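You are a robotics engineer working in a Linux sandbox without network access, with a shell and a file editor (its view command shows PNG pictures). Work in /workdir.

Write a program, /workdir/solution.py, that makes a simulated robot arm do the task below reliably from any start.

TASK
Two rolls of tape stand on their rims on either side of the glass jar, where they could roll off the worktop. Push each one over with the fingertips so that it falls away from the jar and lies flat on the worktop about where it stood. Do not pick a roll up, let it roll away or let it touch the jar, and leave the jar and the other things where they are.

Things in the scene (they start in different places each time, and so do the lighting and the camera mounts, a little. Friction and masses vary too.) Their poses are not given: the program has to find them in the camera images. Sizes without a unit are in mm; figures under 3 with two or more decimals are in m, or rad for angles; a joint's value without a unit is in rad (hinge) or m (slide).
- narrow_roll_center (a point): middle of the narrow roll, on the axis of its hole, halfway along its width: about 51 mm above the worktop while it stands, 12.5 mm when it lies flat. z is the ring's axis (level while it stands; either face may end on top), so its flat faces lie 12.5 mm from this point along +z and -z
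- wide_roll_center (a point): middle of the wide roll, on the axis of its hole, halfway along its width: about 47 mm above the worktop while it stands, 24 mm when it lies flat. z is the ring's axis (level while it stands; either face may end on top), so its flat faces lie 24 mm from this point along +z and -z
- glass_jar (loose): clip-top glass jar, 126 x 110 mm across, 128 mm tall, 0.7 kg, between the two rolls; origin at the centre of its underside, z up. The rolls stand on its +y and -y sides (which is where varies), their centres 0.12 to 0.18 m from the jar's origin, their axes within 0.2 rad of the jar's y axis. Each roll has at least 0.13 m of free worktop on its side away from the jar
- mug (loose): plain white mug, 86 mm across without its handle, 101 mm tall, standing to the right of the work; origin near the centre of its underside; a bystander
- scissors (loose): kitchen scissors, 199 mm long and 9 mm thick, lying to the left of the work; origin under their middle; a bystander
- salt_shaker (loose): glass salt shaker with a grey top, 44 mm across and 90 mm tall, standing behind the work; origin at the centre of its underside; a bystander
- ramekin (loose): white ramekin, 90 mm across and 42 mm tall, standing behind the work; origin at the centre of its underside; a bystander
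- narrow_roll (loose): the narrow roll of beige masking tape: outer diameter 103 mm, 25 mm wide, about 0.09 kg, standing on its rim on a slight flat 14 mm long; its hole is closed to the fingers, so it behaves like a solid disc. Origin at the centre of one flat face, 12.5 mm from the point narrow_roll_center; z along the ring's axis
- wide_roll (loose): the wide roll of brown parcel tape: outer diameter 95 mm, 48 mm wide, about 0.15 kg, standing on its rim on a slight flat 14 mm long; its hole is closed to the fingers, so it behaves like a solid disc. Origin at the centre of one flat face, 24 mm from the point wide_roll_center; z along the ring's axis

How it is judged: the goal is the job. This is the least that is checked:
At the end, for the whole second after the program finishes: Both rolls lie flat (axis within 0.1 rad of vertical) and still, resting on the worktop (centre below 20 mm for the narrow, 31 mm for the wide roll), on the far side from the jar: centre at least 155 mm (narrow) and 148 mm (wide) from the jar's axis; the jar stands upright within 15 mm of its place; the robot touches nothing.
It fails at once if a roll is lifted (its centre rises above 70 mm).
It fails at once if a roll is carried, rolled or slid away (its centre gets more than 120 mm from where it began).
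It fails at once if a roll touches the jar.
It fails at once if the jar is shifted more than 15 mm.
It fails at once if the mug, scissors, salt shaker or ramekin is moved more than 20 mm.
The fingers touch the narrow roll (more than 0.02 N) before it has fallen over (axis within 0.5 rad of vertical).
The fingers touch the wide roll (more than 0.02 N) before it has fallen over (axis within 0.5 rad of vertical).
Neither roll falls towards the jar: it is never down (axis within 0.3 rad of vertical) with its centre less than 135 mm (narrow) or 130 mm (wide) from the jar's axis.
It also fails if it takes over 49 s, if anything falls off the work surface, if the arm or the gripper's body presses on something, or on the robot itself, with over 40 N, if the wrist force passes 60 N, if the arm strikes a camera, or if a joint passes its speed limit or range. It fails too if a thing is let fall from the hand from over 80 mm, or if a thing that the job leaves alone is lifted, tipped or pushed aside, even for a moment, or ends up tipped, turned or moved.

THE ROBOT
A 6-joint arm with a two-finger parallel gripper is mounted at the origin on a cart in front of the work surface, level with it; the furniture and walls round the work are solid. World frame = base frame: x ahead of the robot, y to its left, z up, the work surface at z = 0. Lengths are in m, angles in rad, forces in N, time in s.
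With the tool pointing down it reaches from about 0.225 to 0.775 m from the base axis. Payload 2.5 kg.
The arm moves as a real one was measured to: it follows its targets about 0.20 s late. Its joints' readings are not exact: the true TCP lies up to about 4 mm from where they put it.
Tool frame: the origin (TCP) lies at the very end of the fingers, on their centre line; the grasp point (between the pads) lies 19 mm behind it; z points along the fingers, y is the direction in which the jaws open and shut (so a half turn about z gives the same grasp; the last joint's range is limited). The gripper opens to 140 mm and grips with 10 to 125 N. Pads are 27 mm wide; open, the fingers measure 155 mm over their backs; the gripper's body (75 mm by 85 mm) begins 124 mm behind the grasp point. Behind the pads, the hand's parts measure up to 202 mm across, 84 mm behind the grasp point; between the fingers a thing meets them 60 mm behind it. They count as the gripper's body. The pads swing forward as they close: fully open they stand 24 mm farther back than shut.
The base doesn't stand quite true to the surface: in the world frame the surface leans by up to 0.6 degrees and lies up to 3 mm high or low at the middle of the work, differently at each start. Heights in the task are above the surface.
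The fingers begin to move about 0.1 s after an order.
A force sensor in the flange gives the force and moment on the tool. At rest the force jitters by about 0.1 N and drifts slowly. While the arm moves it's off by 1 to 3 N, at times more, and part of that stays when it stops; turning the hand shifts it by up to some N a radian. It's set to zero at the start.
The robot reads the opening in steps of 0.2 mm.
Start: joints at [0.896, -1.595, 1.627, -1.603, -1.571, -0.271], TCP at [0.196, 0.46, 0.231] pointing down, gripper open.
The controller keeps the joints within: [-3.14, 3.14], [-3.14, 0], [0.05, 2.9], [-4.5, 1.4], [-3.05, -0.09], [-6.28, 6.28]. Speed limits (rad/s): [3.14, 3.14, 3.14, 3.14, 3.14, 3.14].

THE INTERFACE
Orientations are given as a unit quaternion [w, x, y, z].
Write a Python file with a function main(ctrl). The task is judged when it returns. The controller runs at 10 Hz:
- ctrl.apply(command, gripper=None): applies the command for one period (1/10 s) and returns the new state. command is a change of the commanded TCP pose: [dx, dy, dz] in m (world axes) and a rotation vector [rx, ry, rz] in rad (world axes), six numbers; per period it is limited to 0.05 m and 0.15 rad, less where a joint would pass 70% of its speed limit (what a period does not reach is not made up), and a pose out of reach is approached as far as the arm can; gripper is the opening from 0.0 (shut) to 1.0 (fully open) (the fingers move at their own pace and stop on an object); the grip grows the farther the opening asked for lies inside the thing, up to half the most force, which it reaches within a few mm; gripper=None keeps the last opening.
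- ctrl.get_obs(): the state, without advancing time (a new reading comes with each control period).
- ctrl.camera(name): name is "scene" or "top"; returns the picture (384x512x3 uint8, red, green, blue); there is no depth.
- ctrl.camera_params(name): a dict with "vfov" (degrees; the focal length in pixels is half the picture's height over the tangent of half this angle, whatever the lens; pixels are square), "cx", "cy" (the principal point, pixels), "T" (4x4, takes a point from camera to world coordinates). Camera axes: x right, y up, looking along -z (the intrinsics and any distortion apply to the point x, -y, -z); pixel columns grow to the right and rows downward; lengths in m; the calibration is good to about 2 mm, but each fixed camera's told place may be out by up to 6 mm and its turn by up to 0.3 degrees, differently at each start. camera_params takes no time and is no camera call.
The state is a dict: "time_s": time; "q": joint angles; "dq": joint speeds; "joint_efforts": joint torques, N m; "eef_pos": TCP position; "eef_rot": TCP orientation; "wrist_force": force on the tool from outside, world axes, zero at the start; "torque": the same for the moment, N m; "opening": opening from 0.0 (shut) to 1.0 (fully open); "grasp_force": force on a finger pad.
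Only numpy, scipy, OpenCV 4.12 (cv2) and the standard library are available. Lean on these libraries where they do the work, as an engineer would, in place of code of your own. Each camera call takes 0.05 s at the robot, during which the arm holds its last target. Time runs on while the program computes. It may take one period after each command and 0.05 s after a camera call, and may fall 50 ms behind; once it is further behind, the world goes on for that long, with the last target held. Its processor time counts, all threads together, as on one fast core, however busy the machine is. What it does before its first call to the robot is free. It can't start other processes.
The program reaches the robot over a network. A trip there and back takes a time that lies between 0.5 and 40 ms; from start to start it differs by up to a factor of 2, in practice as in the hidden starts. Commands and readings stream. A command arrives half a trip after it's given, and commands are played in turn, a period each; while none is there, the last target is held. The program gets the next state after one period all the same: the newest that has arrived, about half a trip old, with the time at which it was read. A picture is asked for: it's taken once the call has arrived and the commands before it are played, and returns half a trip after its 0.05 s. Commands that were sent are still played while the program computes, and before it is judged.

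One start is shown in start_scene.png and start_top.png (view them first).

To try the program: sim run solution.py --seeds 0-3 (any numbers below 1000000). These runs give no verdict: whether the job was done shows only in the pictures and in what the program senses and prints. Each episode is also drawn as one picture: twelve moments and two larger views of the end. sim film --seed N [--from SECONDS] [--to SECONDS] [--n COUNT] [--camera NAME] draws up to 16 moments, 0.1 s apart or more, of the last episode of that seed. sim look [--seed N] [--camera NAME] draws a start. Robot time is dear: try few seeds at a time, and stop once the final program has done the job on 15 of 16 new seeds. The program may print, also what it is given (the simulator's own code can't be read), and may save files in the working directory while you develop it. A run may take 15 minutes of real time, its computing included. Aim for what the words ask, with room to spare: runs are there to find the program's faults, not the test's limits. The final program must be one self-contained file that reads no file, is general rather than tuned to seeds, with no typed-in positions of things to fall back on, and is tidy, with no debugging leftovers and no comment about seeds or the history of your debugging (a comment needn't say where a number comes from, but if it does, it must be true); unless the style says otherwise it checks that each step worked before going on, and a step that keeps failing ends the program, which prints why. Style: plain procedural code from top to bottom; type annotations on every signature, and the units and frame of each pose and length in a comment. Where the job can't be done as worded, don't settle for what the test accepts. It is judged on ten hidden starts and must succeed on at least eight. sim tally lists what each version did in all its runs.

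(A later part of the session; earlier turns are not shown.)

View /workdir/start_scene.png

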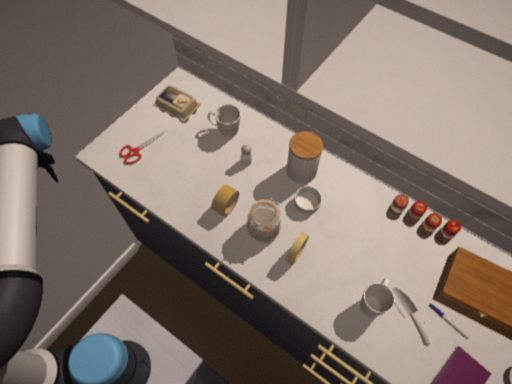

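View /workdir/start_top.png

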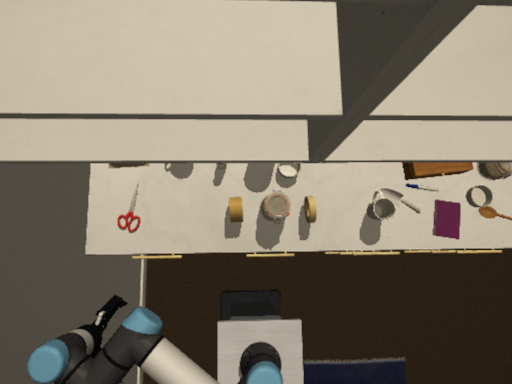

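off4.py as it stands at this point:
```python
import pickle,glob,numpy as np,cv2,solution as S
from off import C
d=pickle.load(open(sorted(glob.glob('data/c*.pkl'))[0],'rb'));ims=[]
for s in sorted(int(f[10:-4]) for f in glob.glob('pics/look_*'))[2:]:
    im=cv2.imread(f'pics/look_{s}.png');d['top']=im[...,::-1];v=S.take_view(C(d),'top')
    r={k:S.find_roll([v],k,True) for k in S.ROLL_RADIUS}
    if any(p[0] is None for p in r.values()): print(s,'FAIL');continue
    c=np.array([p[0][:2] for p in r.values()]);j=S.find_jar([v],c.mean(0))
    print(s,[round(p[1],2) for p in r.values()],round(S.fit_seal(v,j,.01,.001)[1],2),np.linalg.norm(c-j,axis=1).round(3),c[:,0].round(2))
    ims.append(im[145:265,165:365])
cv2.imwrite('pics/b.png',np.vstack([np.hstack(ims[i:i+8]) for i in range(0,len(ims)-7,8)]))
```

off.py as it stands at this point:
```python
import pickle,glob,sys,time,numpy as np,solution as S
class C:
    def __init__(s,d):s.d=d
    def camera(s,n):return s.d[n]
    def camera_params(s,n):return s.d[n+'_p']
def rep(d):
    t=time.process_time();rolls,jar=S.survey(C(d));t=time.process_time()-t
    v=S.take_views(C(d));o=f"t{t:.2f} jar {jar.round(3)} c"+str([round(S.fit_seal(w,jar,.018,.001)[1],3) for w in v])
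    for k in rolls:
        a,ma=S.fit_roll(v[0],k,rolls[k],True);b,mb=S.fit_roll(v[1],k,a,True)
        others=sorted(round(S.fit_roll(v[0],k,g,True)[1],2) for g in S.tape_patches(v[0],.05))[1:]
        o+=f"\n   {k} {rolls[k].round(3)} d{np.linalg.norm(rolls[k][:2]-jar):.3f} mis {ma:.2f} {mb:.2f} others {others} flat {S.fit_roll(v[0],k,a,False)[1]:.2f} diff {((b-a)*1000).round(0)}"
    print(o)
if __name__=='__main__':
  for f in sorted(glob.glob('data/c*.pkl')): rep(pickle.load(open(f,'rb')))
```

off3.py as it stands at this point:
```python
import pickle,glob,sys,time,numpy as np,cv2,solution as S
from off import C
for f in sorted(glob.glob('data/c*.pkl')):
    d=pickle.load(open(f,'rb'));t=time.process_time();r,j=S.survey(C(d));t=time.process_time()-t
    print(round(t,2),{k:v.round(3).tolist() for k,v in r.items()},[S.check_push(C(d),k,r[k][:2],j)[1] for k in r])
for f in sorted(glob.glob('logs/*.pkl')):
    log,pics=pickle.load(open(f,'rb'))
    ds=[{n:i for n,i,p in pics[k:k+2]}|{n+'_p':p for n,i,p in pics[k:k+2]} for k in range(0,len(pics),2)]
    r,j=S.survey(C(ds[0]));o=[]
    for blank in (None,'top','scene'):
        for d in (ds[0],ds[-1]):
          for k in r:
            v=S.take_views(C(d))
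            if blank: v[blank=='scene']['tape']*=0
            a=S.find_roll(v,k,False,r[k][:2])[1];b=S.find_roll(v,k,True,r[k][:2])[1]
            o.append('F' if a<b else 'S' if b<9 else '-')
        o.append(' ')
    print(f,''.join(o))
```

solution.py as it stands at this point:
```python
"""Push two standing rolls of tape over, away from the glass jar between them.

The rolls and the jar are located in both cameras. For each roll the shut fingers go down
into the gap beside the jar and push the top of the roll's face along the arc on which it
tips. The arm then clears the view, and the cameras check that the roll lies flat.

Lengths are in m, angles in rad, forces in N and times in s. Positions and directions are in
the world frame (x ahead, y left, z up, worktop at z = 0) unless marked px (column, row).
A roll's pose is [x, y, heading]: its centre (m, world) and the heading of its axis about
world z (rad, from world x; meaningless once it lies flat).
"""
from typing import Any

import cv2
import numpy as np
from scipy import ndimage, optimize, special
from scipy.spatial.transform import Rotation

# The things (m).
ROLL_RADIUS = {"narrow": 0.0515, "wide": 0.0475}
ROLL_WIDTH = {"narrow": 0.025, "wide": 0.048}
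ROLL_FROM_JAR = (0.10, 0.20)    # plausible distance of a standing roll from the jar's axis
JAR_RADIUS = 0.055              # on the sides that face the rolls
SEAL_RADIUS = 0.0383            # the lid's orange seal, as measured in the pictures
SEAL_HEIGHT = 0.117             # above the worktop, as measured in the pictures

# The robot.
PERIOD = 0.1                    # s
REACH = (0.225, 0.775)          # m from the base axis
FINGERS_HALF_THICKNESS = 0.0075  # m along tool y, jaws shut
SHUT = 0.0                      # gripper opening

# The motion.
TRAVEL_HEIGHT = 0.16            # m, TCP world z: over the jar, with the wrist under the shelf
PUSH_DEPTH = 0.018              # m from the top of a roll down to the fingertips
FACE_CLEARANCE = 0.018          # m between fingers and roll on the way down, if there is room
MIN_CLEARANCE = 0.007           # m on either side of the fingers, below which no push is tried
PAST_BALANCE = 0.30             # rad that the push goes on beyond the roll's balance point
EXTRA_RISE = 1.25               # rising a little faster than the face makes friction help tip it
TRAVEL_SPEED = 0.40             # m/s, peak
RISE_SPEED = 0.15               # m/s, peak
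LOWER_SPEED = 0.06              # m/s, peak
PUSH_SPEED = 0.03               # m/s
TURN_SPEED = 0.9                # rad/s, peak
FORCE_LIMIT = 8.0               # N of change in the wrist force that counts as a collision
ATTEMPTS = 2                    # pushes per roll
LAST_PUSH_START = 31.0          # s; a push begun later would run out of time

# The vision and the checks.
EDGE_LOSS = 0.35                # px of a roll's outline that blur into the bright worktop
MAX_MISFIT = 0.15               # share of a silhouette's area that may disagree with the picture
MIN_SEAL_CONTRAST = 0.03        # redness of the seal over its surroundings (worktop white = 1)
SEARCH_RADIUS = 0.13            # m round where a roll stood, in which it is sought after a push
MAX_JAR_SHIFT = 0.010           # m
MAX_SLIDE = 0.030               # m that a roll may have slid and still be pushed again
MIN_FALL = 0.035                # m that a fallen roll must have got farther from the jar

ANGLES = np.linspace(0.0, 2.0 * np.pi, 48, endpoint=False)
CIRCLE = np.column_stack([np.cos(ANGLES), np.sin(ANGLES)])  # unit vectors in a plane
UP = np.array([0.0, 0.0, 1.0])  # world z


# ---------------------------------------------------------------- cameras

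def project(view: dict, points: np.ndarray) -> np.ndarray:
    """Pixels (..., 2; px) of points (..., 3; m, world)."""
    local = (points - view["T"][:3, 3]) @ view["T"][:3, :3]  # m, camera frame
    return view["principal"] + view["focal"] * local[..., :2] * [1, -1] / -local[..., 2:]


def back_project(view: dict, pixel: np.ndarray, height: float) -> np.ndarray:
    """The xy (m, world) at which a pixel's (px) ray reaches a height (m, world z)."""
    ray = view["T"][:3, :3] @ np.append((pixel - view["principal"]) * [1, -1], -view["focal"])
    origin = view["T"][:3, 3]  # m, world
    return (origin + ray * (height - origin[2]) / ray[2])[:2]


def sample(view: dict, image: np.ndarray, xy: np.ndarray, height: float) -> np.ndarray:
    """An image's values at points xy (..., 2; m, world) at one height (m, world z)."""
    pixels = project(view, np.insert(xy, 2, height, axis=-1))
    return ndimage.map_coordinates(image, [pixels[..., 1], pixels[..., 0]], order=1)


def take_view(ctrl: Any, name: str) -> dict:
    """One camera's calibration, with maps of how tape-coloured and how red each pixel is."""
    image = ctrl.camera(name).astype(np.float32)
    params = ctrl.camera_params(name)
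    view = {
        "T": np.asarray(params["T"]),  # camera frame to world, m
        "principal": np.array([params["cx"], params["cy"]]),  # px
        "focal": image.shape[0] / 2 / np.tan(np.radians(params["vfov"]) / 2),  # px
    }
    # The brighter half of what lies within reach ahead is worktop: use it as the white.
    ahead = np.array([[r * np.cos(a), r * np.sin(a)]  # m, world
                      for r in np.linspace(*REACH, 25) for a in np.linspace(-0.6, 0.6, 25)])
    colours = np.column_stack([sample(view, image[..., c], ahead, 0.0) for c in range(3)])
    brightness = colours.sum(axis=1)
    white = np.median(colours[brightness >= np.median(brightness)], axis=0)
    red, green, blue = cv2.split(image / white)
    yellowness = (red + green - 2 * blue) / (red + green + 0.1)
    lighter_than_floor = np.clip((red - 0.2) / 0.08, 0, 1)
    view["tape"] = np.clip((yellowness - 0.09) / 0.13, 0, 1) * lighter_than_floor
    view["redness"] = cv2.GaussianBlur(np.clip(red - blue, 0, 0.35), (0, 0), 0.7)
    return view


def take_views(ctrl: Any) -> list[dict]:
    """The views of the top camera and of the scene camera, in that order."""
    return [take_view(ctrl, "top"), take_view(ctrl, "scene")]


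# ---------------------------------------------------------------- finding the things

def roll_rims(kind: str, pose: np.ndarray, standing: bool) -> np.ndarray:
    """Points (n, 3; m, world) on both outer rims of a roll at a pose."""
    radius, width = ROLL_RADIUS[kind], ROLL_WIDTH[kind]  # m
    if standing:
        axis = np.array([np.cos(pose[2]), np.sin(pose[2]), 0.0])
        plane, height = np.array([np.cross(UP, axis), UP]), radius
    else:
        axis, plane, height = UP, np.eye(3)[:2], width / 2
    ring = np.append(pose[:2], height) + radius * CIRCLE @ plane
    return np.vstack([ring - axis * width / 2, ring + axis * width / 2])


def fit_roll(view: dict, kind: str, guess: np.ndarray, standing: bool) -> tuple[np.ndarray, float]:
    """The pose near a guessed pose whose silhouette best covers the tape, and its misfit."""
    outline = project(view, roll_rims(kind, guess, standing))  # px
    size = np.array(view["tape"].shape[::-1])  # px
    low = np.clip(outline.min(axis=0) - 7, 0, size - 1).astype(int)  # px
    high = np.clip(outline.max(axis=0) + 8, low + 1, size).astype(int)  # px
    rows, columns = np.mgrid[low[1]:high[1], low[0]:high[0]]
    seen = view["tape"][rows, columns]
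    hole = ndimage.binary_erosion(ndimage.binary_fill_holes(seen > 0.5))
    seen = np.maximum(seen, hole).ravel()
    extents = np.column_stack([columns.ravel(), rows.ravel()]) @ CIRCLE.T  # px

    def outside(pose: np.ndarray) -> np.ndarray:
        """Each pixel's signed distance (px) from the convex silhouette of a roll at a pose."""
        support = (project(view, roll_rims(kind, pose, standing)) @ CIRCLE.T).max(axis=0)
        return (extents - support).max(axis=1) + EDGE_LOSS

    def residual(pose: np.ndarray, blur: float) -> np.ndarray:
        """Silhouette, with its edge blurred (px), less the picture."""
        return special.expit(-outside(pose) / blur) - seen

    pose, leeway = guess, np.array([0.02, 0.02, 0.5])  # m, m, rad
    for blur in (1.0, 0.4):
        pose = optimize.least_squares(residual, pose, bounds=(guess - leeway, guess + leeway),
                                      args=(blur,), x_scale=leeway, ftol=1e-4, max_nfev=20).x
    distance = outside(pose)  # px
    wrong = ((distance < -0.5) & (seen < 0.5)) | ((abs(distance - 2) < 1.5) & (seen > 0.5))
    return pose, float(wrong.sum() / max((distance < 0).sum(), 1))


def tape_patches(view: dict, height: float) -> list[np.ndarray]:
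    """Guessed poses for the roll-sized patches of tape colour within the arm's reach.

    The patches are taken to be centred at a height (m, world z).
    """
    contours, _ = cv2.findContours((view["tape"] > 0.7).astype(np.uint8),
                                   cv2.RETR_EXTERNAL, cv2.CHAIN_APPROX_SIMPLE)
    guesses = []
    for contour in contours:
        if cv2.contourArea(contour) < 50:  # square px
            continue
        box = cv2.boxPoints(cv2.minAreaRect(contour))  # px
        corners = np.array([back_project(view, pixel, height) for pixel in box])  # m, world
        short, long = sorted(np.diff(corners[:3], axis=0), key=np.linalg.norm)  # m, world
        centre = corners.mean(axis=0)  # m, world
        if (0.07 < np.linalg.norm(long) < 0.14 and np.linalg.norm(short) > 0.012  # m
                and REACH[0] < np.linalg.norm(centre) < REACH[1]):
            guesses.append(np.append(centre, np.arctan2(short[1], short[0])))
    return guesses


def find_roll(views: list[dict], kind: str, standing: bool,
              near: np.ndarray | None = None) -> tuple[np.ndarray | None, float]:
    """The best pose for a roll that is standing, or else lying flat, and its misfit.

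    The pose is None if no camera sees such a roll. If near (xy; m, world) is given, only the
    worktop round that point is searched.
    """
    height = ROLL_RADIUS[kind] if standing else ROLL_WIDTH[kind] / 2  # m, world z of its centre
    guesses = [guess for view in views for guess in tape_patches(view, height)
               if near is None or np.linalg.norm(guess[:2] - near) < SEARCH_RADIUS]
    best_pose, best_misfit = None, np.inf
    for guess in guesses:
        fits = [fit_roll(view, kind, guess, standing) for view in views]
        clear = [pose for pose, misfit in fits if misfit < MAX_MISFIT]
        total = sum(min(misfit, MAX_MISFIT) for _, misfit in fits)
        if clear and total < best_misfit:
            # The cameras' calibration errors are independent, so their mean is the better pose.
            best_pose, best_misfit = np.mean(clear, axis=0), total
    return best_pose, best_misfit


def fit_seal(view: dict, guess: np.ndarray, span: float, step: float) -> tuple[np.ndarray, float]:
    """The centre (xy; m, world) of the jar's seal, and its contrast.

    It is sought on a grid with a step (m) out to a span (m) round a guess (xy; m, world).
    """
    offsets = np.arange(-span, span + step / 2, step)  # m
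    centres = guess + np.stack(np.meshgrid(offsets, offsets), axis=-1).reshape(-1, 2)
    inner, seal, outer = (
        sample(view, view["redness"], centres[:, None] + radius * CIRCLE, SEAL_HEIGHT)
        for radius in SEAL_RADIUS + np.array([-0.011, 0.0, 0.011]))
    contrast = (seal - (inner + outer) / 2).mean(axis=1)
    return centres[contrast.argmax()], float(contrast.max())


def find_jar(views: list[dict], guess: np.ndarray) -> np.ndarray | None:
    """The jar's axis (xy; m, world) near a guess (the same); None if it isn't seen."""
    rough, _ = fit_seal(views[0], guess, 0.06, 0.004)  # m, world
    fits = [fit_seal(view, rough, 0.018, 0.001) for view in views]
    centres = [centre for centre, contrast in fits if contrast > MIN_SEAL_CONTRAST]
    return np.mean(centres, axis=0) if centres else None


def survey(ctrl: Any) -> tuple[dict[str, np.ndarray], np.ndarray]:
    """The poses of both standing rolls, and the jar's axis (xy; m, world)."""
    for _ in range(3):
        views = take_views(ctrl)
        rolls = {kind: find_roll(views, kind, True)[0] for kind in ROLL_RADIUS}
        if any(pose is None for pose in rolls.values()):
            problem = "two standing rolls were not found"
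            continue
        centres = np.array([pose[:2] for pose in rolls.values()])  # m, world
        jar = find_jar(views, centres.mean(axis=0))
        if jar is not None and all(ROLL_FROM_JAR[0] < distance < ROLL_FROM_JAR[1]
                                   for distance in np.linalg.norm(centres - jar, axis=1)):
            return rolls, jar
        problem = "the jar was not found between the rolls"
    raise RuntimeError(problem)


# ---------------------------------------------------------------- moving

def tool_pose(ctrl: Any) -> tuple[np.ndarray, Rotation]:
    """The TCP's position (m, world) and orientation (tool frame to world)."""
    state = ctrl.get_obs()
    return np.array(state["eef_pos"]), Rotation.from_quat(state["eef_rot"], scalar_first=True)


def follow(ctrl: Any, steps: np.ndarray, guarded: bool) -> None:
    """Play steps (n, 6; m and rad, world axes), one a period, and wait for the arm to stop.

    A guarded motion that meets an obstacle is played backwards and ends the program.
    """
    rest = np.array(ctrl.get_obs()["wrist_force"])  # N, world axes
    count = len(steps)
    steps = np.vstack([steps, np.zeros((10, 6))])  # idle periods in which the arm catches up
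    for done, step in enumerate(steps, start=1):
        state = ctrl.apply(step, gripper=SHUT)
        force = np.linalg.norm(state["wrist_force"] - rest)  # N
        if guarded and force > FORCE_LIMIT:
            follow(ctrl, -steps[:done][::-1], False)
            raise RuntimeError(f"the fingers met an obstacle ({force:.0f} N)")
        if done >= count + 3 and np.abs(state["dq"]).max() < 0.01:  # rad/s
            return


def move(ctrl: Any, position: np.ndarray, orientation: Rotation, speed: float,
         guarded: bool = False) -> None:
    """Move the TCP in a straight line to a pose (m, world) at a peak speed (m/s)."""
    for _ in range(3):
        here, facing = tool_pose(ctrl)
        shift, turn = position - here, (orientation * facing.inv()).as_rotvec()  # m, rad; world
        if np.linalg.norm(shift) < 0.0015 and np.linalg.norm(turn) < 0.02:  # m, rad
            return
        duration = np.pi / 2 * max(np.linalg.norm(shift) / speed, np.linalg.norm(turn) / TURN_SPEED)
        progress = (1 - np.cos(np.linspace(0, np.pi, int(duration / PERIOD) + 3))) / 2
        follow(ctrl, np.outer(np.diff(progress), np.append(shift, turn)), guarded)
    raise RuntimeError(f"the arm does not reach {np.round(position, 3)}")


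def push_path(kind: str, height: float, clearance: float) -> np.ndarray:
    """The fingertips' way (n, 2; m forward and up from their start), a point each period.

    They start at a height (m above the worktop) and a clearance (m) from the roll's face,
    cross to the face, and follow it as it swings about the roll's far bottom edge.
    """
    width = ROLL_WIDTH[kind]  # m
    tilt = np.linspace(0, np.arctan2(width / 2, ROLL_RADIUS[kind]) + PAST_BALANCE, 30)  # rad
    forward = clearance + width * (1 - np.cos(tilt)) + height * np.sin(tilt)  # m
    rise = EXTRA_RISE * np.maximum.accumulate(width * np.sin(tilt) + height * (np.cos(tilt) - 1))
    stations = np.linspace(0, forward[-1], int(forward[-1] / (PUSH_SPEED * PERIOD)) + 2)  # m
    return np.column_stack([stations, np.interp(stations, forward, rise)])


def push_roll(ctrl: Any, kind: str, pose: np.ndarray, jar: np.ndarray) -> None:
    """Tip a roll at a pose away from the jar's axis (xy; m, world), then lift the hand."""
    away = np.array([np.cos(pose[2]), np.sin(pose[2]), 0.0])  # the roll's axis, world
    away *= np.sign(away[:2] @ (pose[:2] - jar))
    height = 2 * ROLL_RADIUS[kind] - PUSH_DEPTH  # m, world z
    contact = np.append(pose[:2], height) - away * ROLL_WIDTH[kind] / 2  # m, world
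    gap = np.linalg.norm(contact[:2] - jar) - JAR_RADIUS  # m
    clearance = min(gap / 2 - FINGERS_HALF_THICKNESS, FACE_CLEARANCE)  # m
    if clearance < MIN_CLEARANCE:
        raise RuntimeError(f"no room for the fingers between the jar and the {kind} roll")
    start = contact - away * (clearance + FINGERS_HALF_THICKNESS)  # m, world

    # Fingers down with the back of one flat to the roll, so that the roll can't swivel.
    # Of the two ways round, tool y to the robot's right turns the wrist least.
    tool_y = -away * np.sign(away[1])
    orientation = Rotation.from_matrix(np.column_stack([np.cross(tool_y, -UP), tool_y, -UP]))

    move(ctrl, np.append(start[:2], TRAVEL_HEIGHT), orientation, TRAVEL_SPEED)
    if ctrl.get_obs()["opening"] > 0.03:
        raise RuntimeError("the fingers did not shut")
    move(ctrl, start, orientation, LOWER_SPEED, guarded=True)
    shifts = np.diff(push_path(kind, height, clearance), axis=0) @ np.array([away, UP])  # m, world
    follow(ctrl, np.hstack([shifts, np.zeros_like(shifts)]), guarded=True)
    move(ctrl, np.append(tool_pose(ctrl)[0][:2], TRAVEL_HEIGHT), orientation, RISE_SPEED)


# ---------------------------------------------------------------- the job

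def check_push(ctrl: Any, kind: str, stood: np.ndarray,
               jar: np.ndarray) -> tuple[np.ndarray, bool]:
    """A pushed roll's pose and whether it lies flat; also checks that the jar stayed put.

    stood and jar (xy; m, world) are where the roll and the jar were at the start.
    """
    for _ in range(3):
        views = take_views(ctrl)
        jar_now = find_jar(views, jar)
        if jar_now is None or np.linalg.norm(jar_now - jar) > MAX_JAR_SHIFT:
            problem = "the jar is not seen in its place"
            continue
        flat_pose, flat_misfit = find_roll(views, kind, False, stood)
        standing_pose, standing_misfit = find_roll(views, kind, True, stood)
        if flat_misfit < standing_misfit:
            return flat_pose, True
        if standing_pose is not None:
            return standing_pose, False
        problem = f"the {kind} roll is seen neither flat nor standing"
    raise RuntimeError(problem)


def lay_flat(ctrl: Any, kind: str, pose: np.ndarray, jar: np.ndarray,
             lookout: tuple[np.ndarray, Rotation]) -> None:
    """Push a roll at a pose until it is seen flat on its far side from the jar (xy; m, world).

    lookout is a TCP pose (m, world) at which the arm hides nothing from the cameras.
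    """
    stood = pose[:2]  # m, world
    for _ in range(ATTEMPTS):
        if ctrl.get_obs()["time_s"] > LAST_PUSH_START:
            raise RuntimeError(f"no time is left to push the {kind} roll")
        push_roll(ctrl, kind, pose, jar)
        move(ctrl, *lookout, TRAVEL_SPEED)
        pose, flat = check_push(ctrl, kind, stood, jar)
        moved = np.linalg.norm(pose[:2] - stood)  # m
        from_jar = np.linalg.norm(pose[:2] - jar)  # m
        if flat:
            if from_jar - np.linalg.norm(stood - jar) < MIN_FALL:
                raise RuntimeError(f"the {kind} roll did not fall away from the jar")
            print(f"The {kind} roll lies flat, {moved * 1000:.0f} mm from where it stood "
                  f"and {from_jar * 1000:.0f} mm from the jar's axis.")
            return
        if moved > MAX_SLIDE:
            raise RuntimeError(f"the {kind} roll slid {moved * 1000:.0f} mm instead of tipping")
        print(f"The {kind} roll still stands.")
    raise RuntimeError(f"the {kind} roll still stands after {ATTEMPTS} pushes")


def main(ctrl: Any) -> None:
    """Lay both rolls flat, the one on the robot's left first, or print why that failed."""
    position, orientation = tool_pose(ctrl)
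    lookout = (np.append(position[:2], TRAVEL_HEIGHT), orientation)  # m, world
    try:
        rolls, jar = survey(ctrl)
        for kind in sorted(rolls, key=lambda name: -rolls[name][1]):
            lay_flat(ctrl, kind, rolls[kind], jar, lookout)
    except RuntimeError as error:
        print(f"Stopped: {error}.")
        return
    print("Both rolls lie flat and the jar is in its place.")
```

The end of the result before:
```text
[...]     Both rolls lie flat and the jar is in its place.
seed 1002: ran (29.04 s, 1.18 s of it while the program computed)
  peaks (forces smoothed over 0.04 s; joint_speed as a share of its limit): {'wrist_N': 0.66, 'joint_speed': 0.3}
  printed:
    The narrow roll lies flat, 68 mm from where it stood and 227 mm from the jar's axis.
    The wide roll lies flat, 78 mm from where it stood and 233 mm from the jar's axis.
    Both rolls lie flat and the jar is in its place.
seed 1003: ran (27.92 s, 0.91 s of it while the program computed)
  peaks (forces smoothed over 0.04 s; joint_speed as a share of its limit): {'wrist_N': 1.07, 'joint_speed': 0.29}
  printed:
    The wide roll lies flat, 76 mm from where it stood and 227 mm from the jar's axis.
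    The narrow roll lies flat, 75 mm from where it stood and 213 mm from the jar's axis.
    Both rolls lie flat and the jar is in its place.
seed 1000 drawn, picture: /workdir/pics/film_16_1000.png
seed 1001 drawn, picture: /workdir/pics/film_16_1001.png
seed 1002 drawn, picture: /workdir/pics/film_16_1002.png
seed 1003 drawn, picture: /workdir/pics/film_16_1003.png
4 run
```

```bash
cd /workdir; python3 off4.py | grep FAIL; cat > off7.py <<'E'
import pickle,glob,numpy as np,solution as S
from off import C
for f in sorted(glob.glob('logs/*.pkl')):
    log,pics=pickle.load(open(f,'rb'));d={n:i for n,i,p in pics[:2]}|{n+'_p':p for n,i,p in pics[:2]}
    r,j=S.survey(C(d));v=S.take_views(C(d))[1:]
    print('jar',j.round(3),'roll',r['wide'].round(3),[S.find_roll(v,'wide',s,r['wide'][:2]) for s in (False,True)])
E
python3 off7.py
```

```text
44 FAIL
45 FAIL
46 FAIL
47 FAIL
48 FAIL
49 FAIL
jar [ 0.532 -0.058] roll [ 0.505  0.085 -1.504] [(None, inf), (array([ 0.50490342,  0.08687651, -1.50104895]), 0.005008347245409015)]
jar [0.558 0.076] roll [ 0.573  0.232 -1.838] [(array([ 0.58058541,  0.24493887, -0.23633223]), 0.08320950965824665), (array([0.57102462, 0.23303898, 0.26366777]), 0.11551155115511551)]
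jar [ 0.542 -0.041] roll [ 0.579  0.107 -1.991] [(array([ 0.58458136,  0.12019088, -0.33429893]), 0.10230547550432277), (array([0.57503287, 0.11045083, 0.16570107]), 0.13122923588039867)]
jar [ 0.561 -0.049] roll [ 0.613  0.098 -2.077] [(array([ 0.62055382,  0.10986009, -0.4521607 ]), 0.09197080291970802), (array([0.61045007, 0.1007297 , 0.0478393 ]), 0.13874788494077833)]
```

```bash
cd /workdir; python3 - <<'E'
s=open('solution.py').read()
s=s.replace("""            guesses.append(np.append(centre, np.arctan2(short[1], short[0])))
""","""            # The axis lies along the short side; in a squarish patch it may be either side.
            squarish = np.linalg.norm(short) > 0.7 * np.linalg.norm(long)
            for side in (short, long) if squarish else (short,):
                guesses.append(np.append(centre, np.arctan2(side[1], side[0])))
""")
s=s.replace("""    away *= np.sign(away[:2] @ (pose[:2] - jar))
""","""    alignment = away[:2] @ (pose[:2] - jar) / np.linalg.norm(pose[:2] - jar)
    if abs(alignment) < np.cos(MAX_SKEW):
        raise RuntimeError(f"the {kind} roll does not face the jar")
    away *= np.sign(alignment)
""")
s=s.replace("MAX_JAR_SHIFT =","MAX_SKEW = 0.8                  # rad between a roll's axis and the line from the jar to it\nMAX_JAR_SHIFT =")
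s=s.replace("LAST_PUSH_START = 31.0          # s; a push begun later would run out of time","LAST_PUSH_START = 31.0          # s; a push begun later might run out of time")
open('solution.py','w').write(s)
E
OMP_NUM_THREADS=1 python3 off3.py; python3 off4.py | grep FAIL | tr '\n' ' '; awk 'length>100' solution.py; sim run solution.py --seeds 2000-2003
```

```text
1.04 {'narrow': [0.595, -0.05, -1.327], 'wide': [0.503, 0.23, -1.272]} [False, False]
0.77 {'narrow': [0.492, -0.169, -2.006], 'wide': [0.579, 0.107, -1.993]} [False, False]
0.71 {'narrow': [0.545, -0.205, -1.644], 'wide': [0.505, 0.085, -1.505]} [False, False]
0.95 {'narrow': [0.518, -0.176, -1.777], 'wide': [0.613, 0.098, -2.076]} [False, False]
1.17 {'narrow': [0.567, 0.216, -1.889], 'wide': [0.524, -0.08, -1.81]} [False, False]
1.34 {'narrow': [0.543, -0.137, -1.968], 'wide': [0.609, 0.139, -1.885]} [False, False]
1.24 {'narrow': [0.587, 0.127, -1.702], 'wide': [0.554, -0.193, -1.502]} [False, False]
0.89 {'narrow': [0.543, -0.064, -1.608], 'wide': [0.573, 0.232, -1.833]} [False, False]
logs/1799221040394510167.pkl SSFF SSFF SSFF 
logs/1799221095173490642.pkl SSFF SSFF SSFF 
logs/1799221095479793154.pkl SSFF SSFF SSFF 
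logs/1799221096832144353.pkl SSFF SSFF SSFF 
44 FAIL 45 FAIL 46 FAIL 47 FAIL 48 FAIL 49 FAIL seed 2000: ran (28.14 s, 1.3 s of it while the program computed)
  peaks (forces smoothed over 0.04 s; joint_speed as a share of its limit): {'wrist_N': 0.62, 'joint_speed': 0.29}
  printed:
    The narrow roll lies flat, 67 mm from where it stood and 220 mm from the jar's axis.
    The wide roll lies flat, 77 mm from where it stood and 237 mm from the jar's axis.
    Both rolls lie flat and the jar is in its place.
seed 2001: ran (28.5 s, 1.46 s of it while the program computed)
  peaks (forces smoothed over 0.04 s; joint_speed as a share of its limit): {'wrist_N': 0.82, 'joint_speed': 0.29}
  printed:
    The wide roll lies flat, 73 mm from where it stood and 215 mm from the jar's axis.
    The narrow roll lies flat, 72 mm from where it stood and 211 mm from the jar's axis.
    Both rolls lie flat and the jar is in its place.
seed 2002: ran (29.94 s, 1.76 s of it while the program computed)
  peaks (forces smoothed over 0.04 s; joint_speed as a share of its limit): {'wrist_N': 0.98, 'joint_speed': 0.27}
  printed:
    The wide roll lies flat, 75 mm from where it stood and 213 mm from the jar's axis.
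    The narrow roll lies flat, 72 mm from where it stood and 216 mm from the jar's axis.
    Both rolls lie flat and the jar is in its place.
seed 2003: ran (26.65 s, 1.18 s of it while the program computed)
  peaks (forces smoothed over 0.04 s; joint_speed as a share of its limit): {'wrist_N': 0.84, 'joint_speed': 0.28}
  printed:
    The narrow roll lies flat, 66 mm from where it stood and 218 mm from the jar's axis.
    The wide roll lies flat, 77 mm from where it stood and 226 mm from the jar's axis.
    Both rolls lie flat and the jar is in its place.
seed 2000 drawn, picture: /workdir/pics/film_20_2000.png
seed 2001 drawn, picture: /workdir/pics/film_20_2001.png
seed 2002 drawn, picture: /workdir/pics/film_20_2002.png
seed 2003 drawn, picture: /workdir/pics/film_20_2003.png
4 run
```

```bash
cd /workdir; sim run solution.py --seeds 2004-2009 | grep -v drawn
```

View /workdir/pics/film_20_2002.png

```text
seed 2004: ran (28.49 s, 1.59 s of it while the program computed)
  peaks (forces smoothed over 0.04 s; joint_speed as a share of its limit): {'wrist_N': 0.79, 'joint_speed': 0.3}
  printed:
    The wide roll lies flat, 73 mm from where it stood and 212 mm from the jar's axis.
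    The narrow roll lies flat, 73 mm from where it stood and 215 mm from the jar's axis.
    Both rolls lie flat and the jar is in its place.
seed 2005: ran (28.17 s, 1.82 s of it while the program computed)
  peaks (forces smoothed over 0.04 s; joint_speed as a share of its limit): {'wrist_N': 0.82, 'joint_speed': 0.29}
  printed:
    The narrow roll lies flat, 66 mm from where it stood and 228 mm from the jar's axis.
    The wide roll lies flat, 75 mm from where it stood and 230 mm from the jar's axis.
    Both rolls lie flat and the jar is in its place.
seed 2006: ran (28.47 s, 1.37 s of it while the program computed)
  peaks (forces smoothed over 0.04 s; joint_speed as a share of its limit): {'wrist_N': 0.61, 'joint_speed': 0.29}
  printed:
    The narrow roll lies flat, 66 mm from where it stood and 233 mm from the jar's axis.
    The wide roll lies flat, 75 mm from where it stood and 219 mm from the jar's axis.
    Both rolls lie flat and the jar is in its place.
seed 2007: ran (28.99 s, 1.89 s of it while the program computed)
  peaks (forces smoothed over 0.04 s; joint_speed as a share of its limit): {'wrist_N': 0.61, 'joint_speed': 0.29}
  printed:
    The narrow roll lies flat, 68 mm from where it stood and 227 mm from the jar's axis.
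    The wide roll lies flat, 75 mm from where it stood and 231 mm from the jar's axis.
    Both rolls lie flat and the jar is in its place.
seed 2008: ran (29.28 s, 1.36 s of it while the program computed)
  peaks (forces smoothed over 0.04 s; joint_speed as a share of its limit): {'wrist_N': 0.66, 'joint_speed': 0.31}
  printed:
    The wide roll lies flat, 75 mm from where it stood and 225 mm from the jar's axis.
    The narrow roll lies flat, 73 mm from where it stood and 210 mm from the jar's axis.
    Both rolls lie flat and the jar is in its place.
seed 2009: ran (28.69 s, 1.69 s of it while the program computed)
  peaks (forces smoothed over 0.04 s; joint_speed as a share of its limit): {'wrist_N': 0.6, 'joint_speed': 0.3}
  printed:
    The wide roll lies flat, 76 mm from where it stood and 216 mm from the jar's axis.
    The narrow roll lies flat, 74 mm from where it stood and 222 mm from the jar's axis.
    Both rolls lie flat and the jar is in its place.
6 run
```

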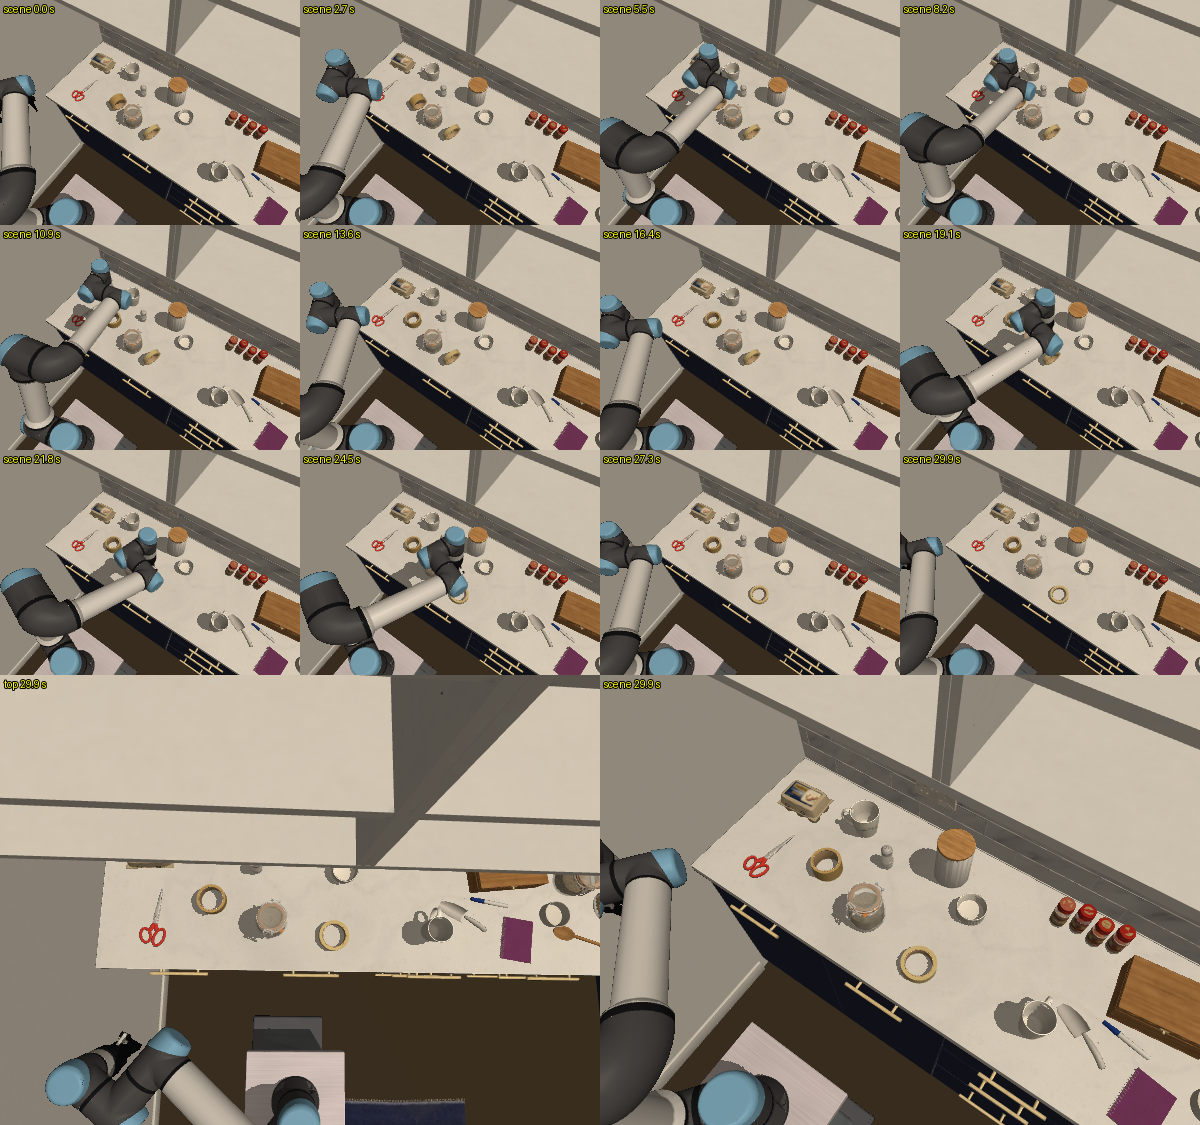

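```bash
cd /workdir; sim run solution.py --seeds 2010-2015 | grep -v drawn; sim tally; python3 - <<'E'
import glob,cv2,numpy as np
t=[]
for s in range(2000,2016):
    f=glob.glob(f'pics/film_*_{s}.png')
    if not f: print('no film',s);continue
    im=cv2.imread(f[0]);a=im[30:205,40:270];b=im[480:655,940:1170]
    t.append(np.hstack([a,b,cv2.absdiff(a,b)]))
while len(t)%3:t.append(t[0]*0)
cv2.imwrite('pics/b.png',np.vstack([np.hstack(t[i:i+3]) for i in range(0,len(t),3)]))
E
```

View /workdir/pics/b.png

```text
seed 2010: ran (28.52 s, 2.01 s of it while the program computed)
  peaks (forces smoothed over 0.04 s; joint_speed as a share of its limit): {'wrist_N': 0.71, 'joint_speed': 0.32}
  printed:
    The narrow roll lies flat, 67 mm from where it stood and 226 mm from the jar's axis.
    The wide roll lies flat, 77 mm from where it stood and 233 mm from the jar's axis.
    Both rolls lie flat and the jar is in its place.
seed 2011: ran (29.12 s, 2.01 s of it while the program computed)
  peaks (forces smoothed over 0.04 s; joint_speed as a share of its limit): {'wrist_N': 0.71, 'joint_speed': 0.33}
  printed:
    The narrow roll lies flat, 68 mm from where it stood and 224 mm from the jar's axis.
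    The wide roll lies flat, 75 mm from where it stood and 230 mm from the jar's axis.
    Both rolls lie flat and the jar is in its place.
seed 2012: ran (30.1 s, 2.38 s of it while the program computed)
  peaks (forces smoothed over 0.04 s; joint_speed as a share of its limit): {'wrist_N': 0.63, 'joint_speed': 0.33}
  printed:
    The wide roll lies flat, 77 mm from where it stood and 229 mm from the jar's axis.
    The narrow roll lies flat, 78 mm from where it stood and 218 mm from the jar's axis.
    Both rolls lie flat and the jar is in its place.
seed 2013: ran (29.53 s, 2.62 s of it while the program computed)
  peaks (forces smoothed over 0.04 s; joint_speed as a share of its limit): {'wrist_N': 0.81, 'joint_speed': 0.28}
  printed:
    The wide roll lies flat, 75 mm from where it stood and 223 mm from the jar's axis.
    The narrow roll lies flat, 73 mm from where it stood and 217 mm from the jar's axis.
    Both rolls lie flat and the jar is in its place.
seed 2014: ran (27.92 s, 1.64 s of it while the program computed)
  peaks (forces smoothed over 0.04 s; joint_speed as a share of its limit): {'wrist_N': 0.88, 'joint_speed': 0.28}
  printed:
    The narrow roll lies flat, 68 mm from where it stood and 236 mm from the jar's axis.
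    The wide roll lies flat, 76 mm from where it stood and 221 mm from the jar's axis.
    Both rolls lie flat and the jar is in its place.
seed 2015: ran (29.07 s, 1.91 s of it while the program computed)
  peaks (forces smoothed over 0.04 s; joint_speed as a share of its limit): {'wrist_N': 0.92, 'joint_speed': 0.29}
  printed:
    The narrow roll lies flat, 66 mm from where it stood and 217 mm from the jar's axis.
    The wide roll lies flat, 75 mm from where it stood and 218 mm from the jar's axis.
    Both rolls lie flat and the jar is in its place.
6 run
version 1, cap.py: 8 runs, on seeds 0-7; peak wrist force 0 N, highest fall 0 mm, largest shift of a thing to be left alone 0 mm
version 2, dbg.py: 4 runs, on seeds 0,2-3,7; peak wrist force 1 N, highest fall 15 mm, largest shift of a thing to be left alone 0 mm
version 3, solution.py: 4 runs, on seeds 1000-1003; peak wrist force 1 N, highest fall 22 mm, largest shift of a thing to be left alone 0 mm
version 4, solution.py as it stands: 16 runs, on seeds 2000-2015; peak wrist force 1 N, highest fall 20 mm, largest shift of a thing to be left alone 0 mm
```

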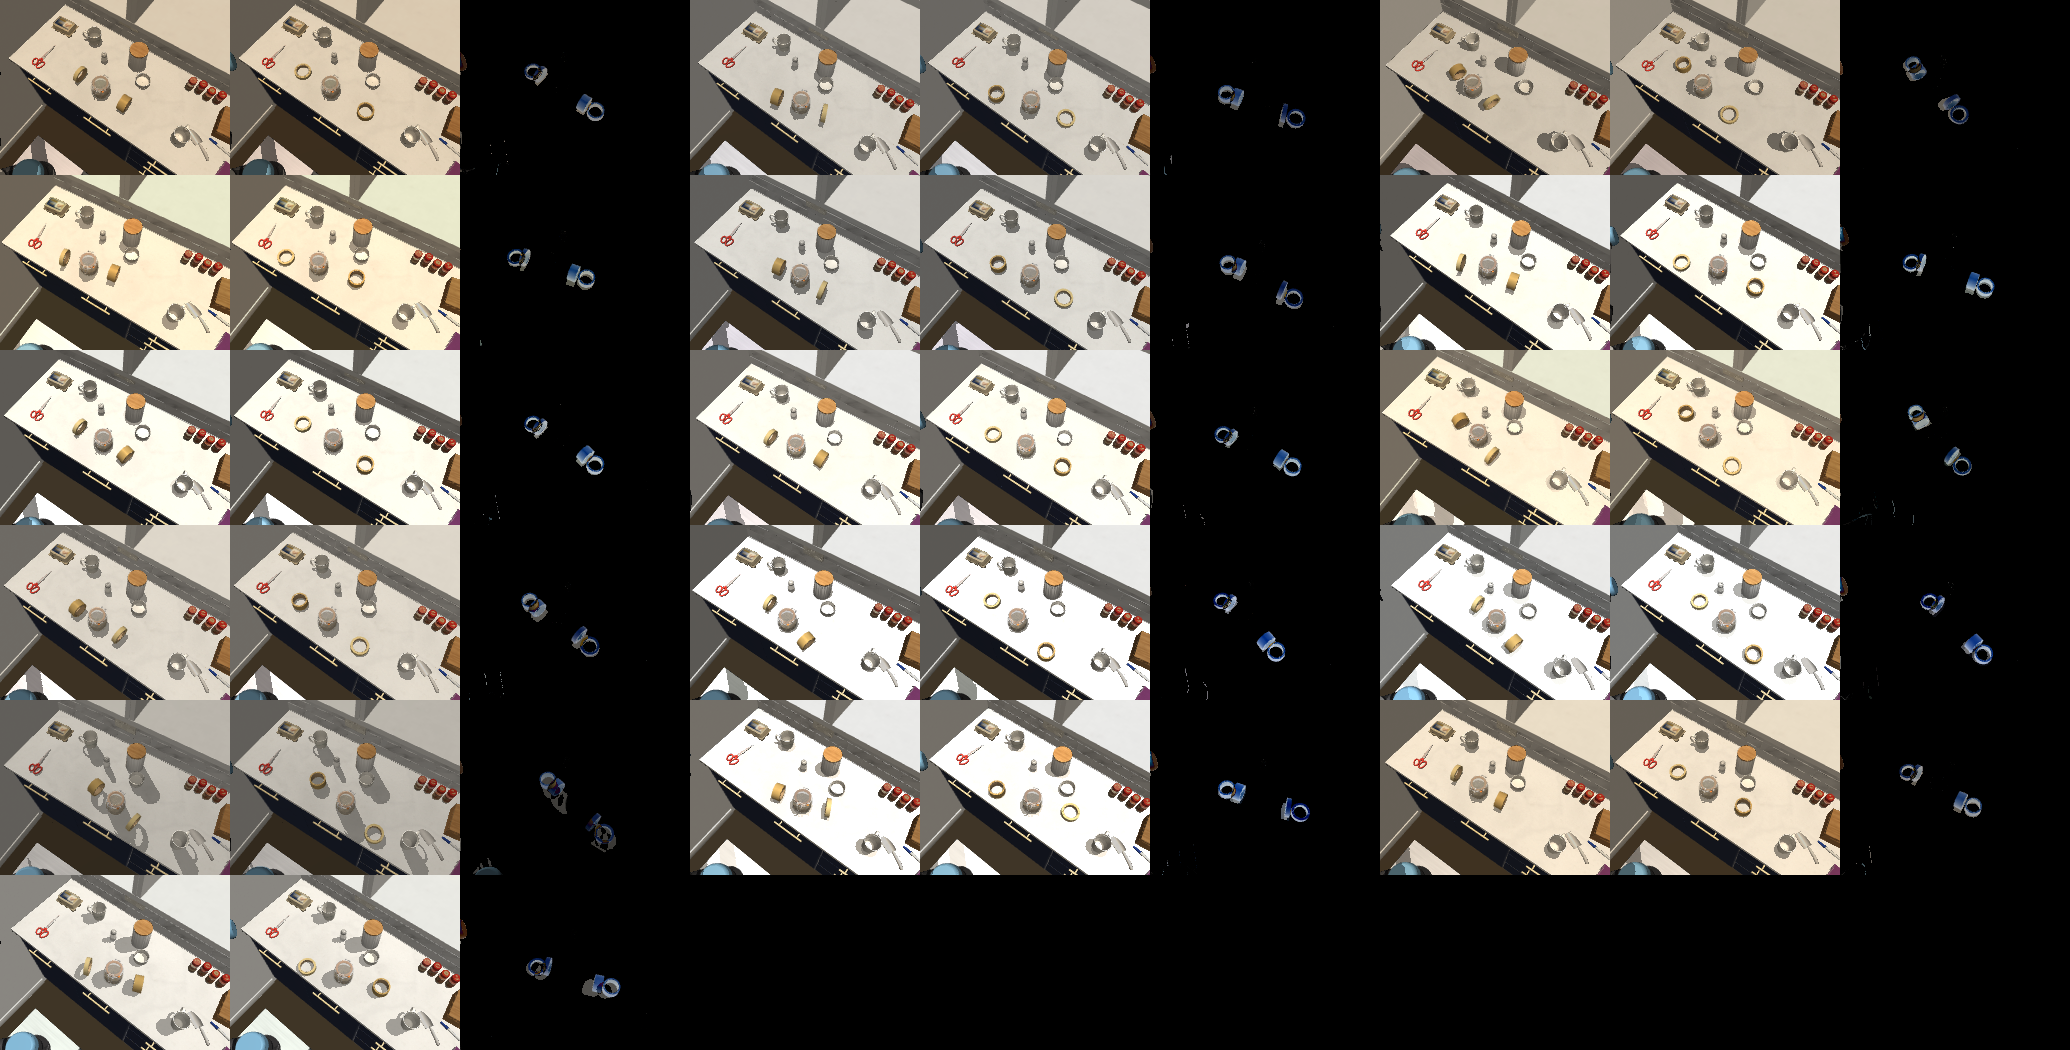

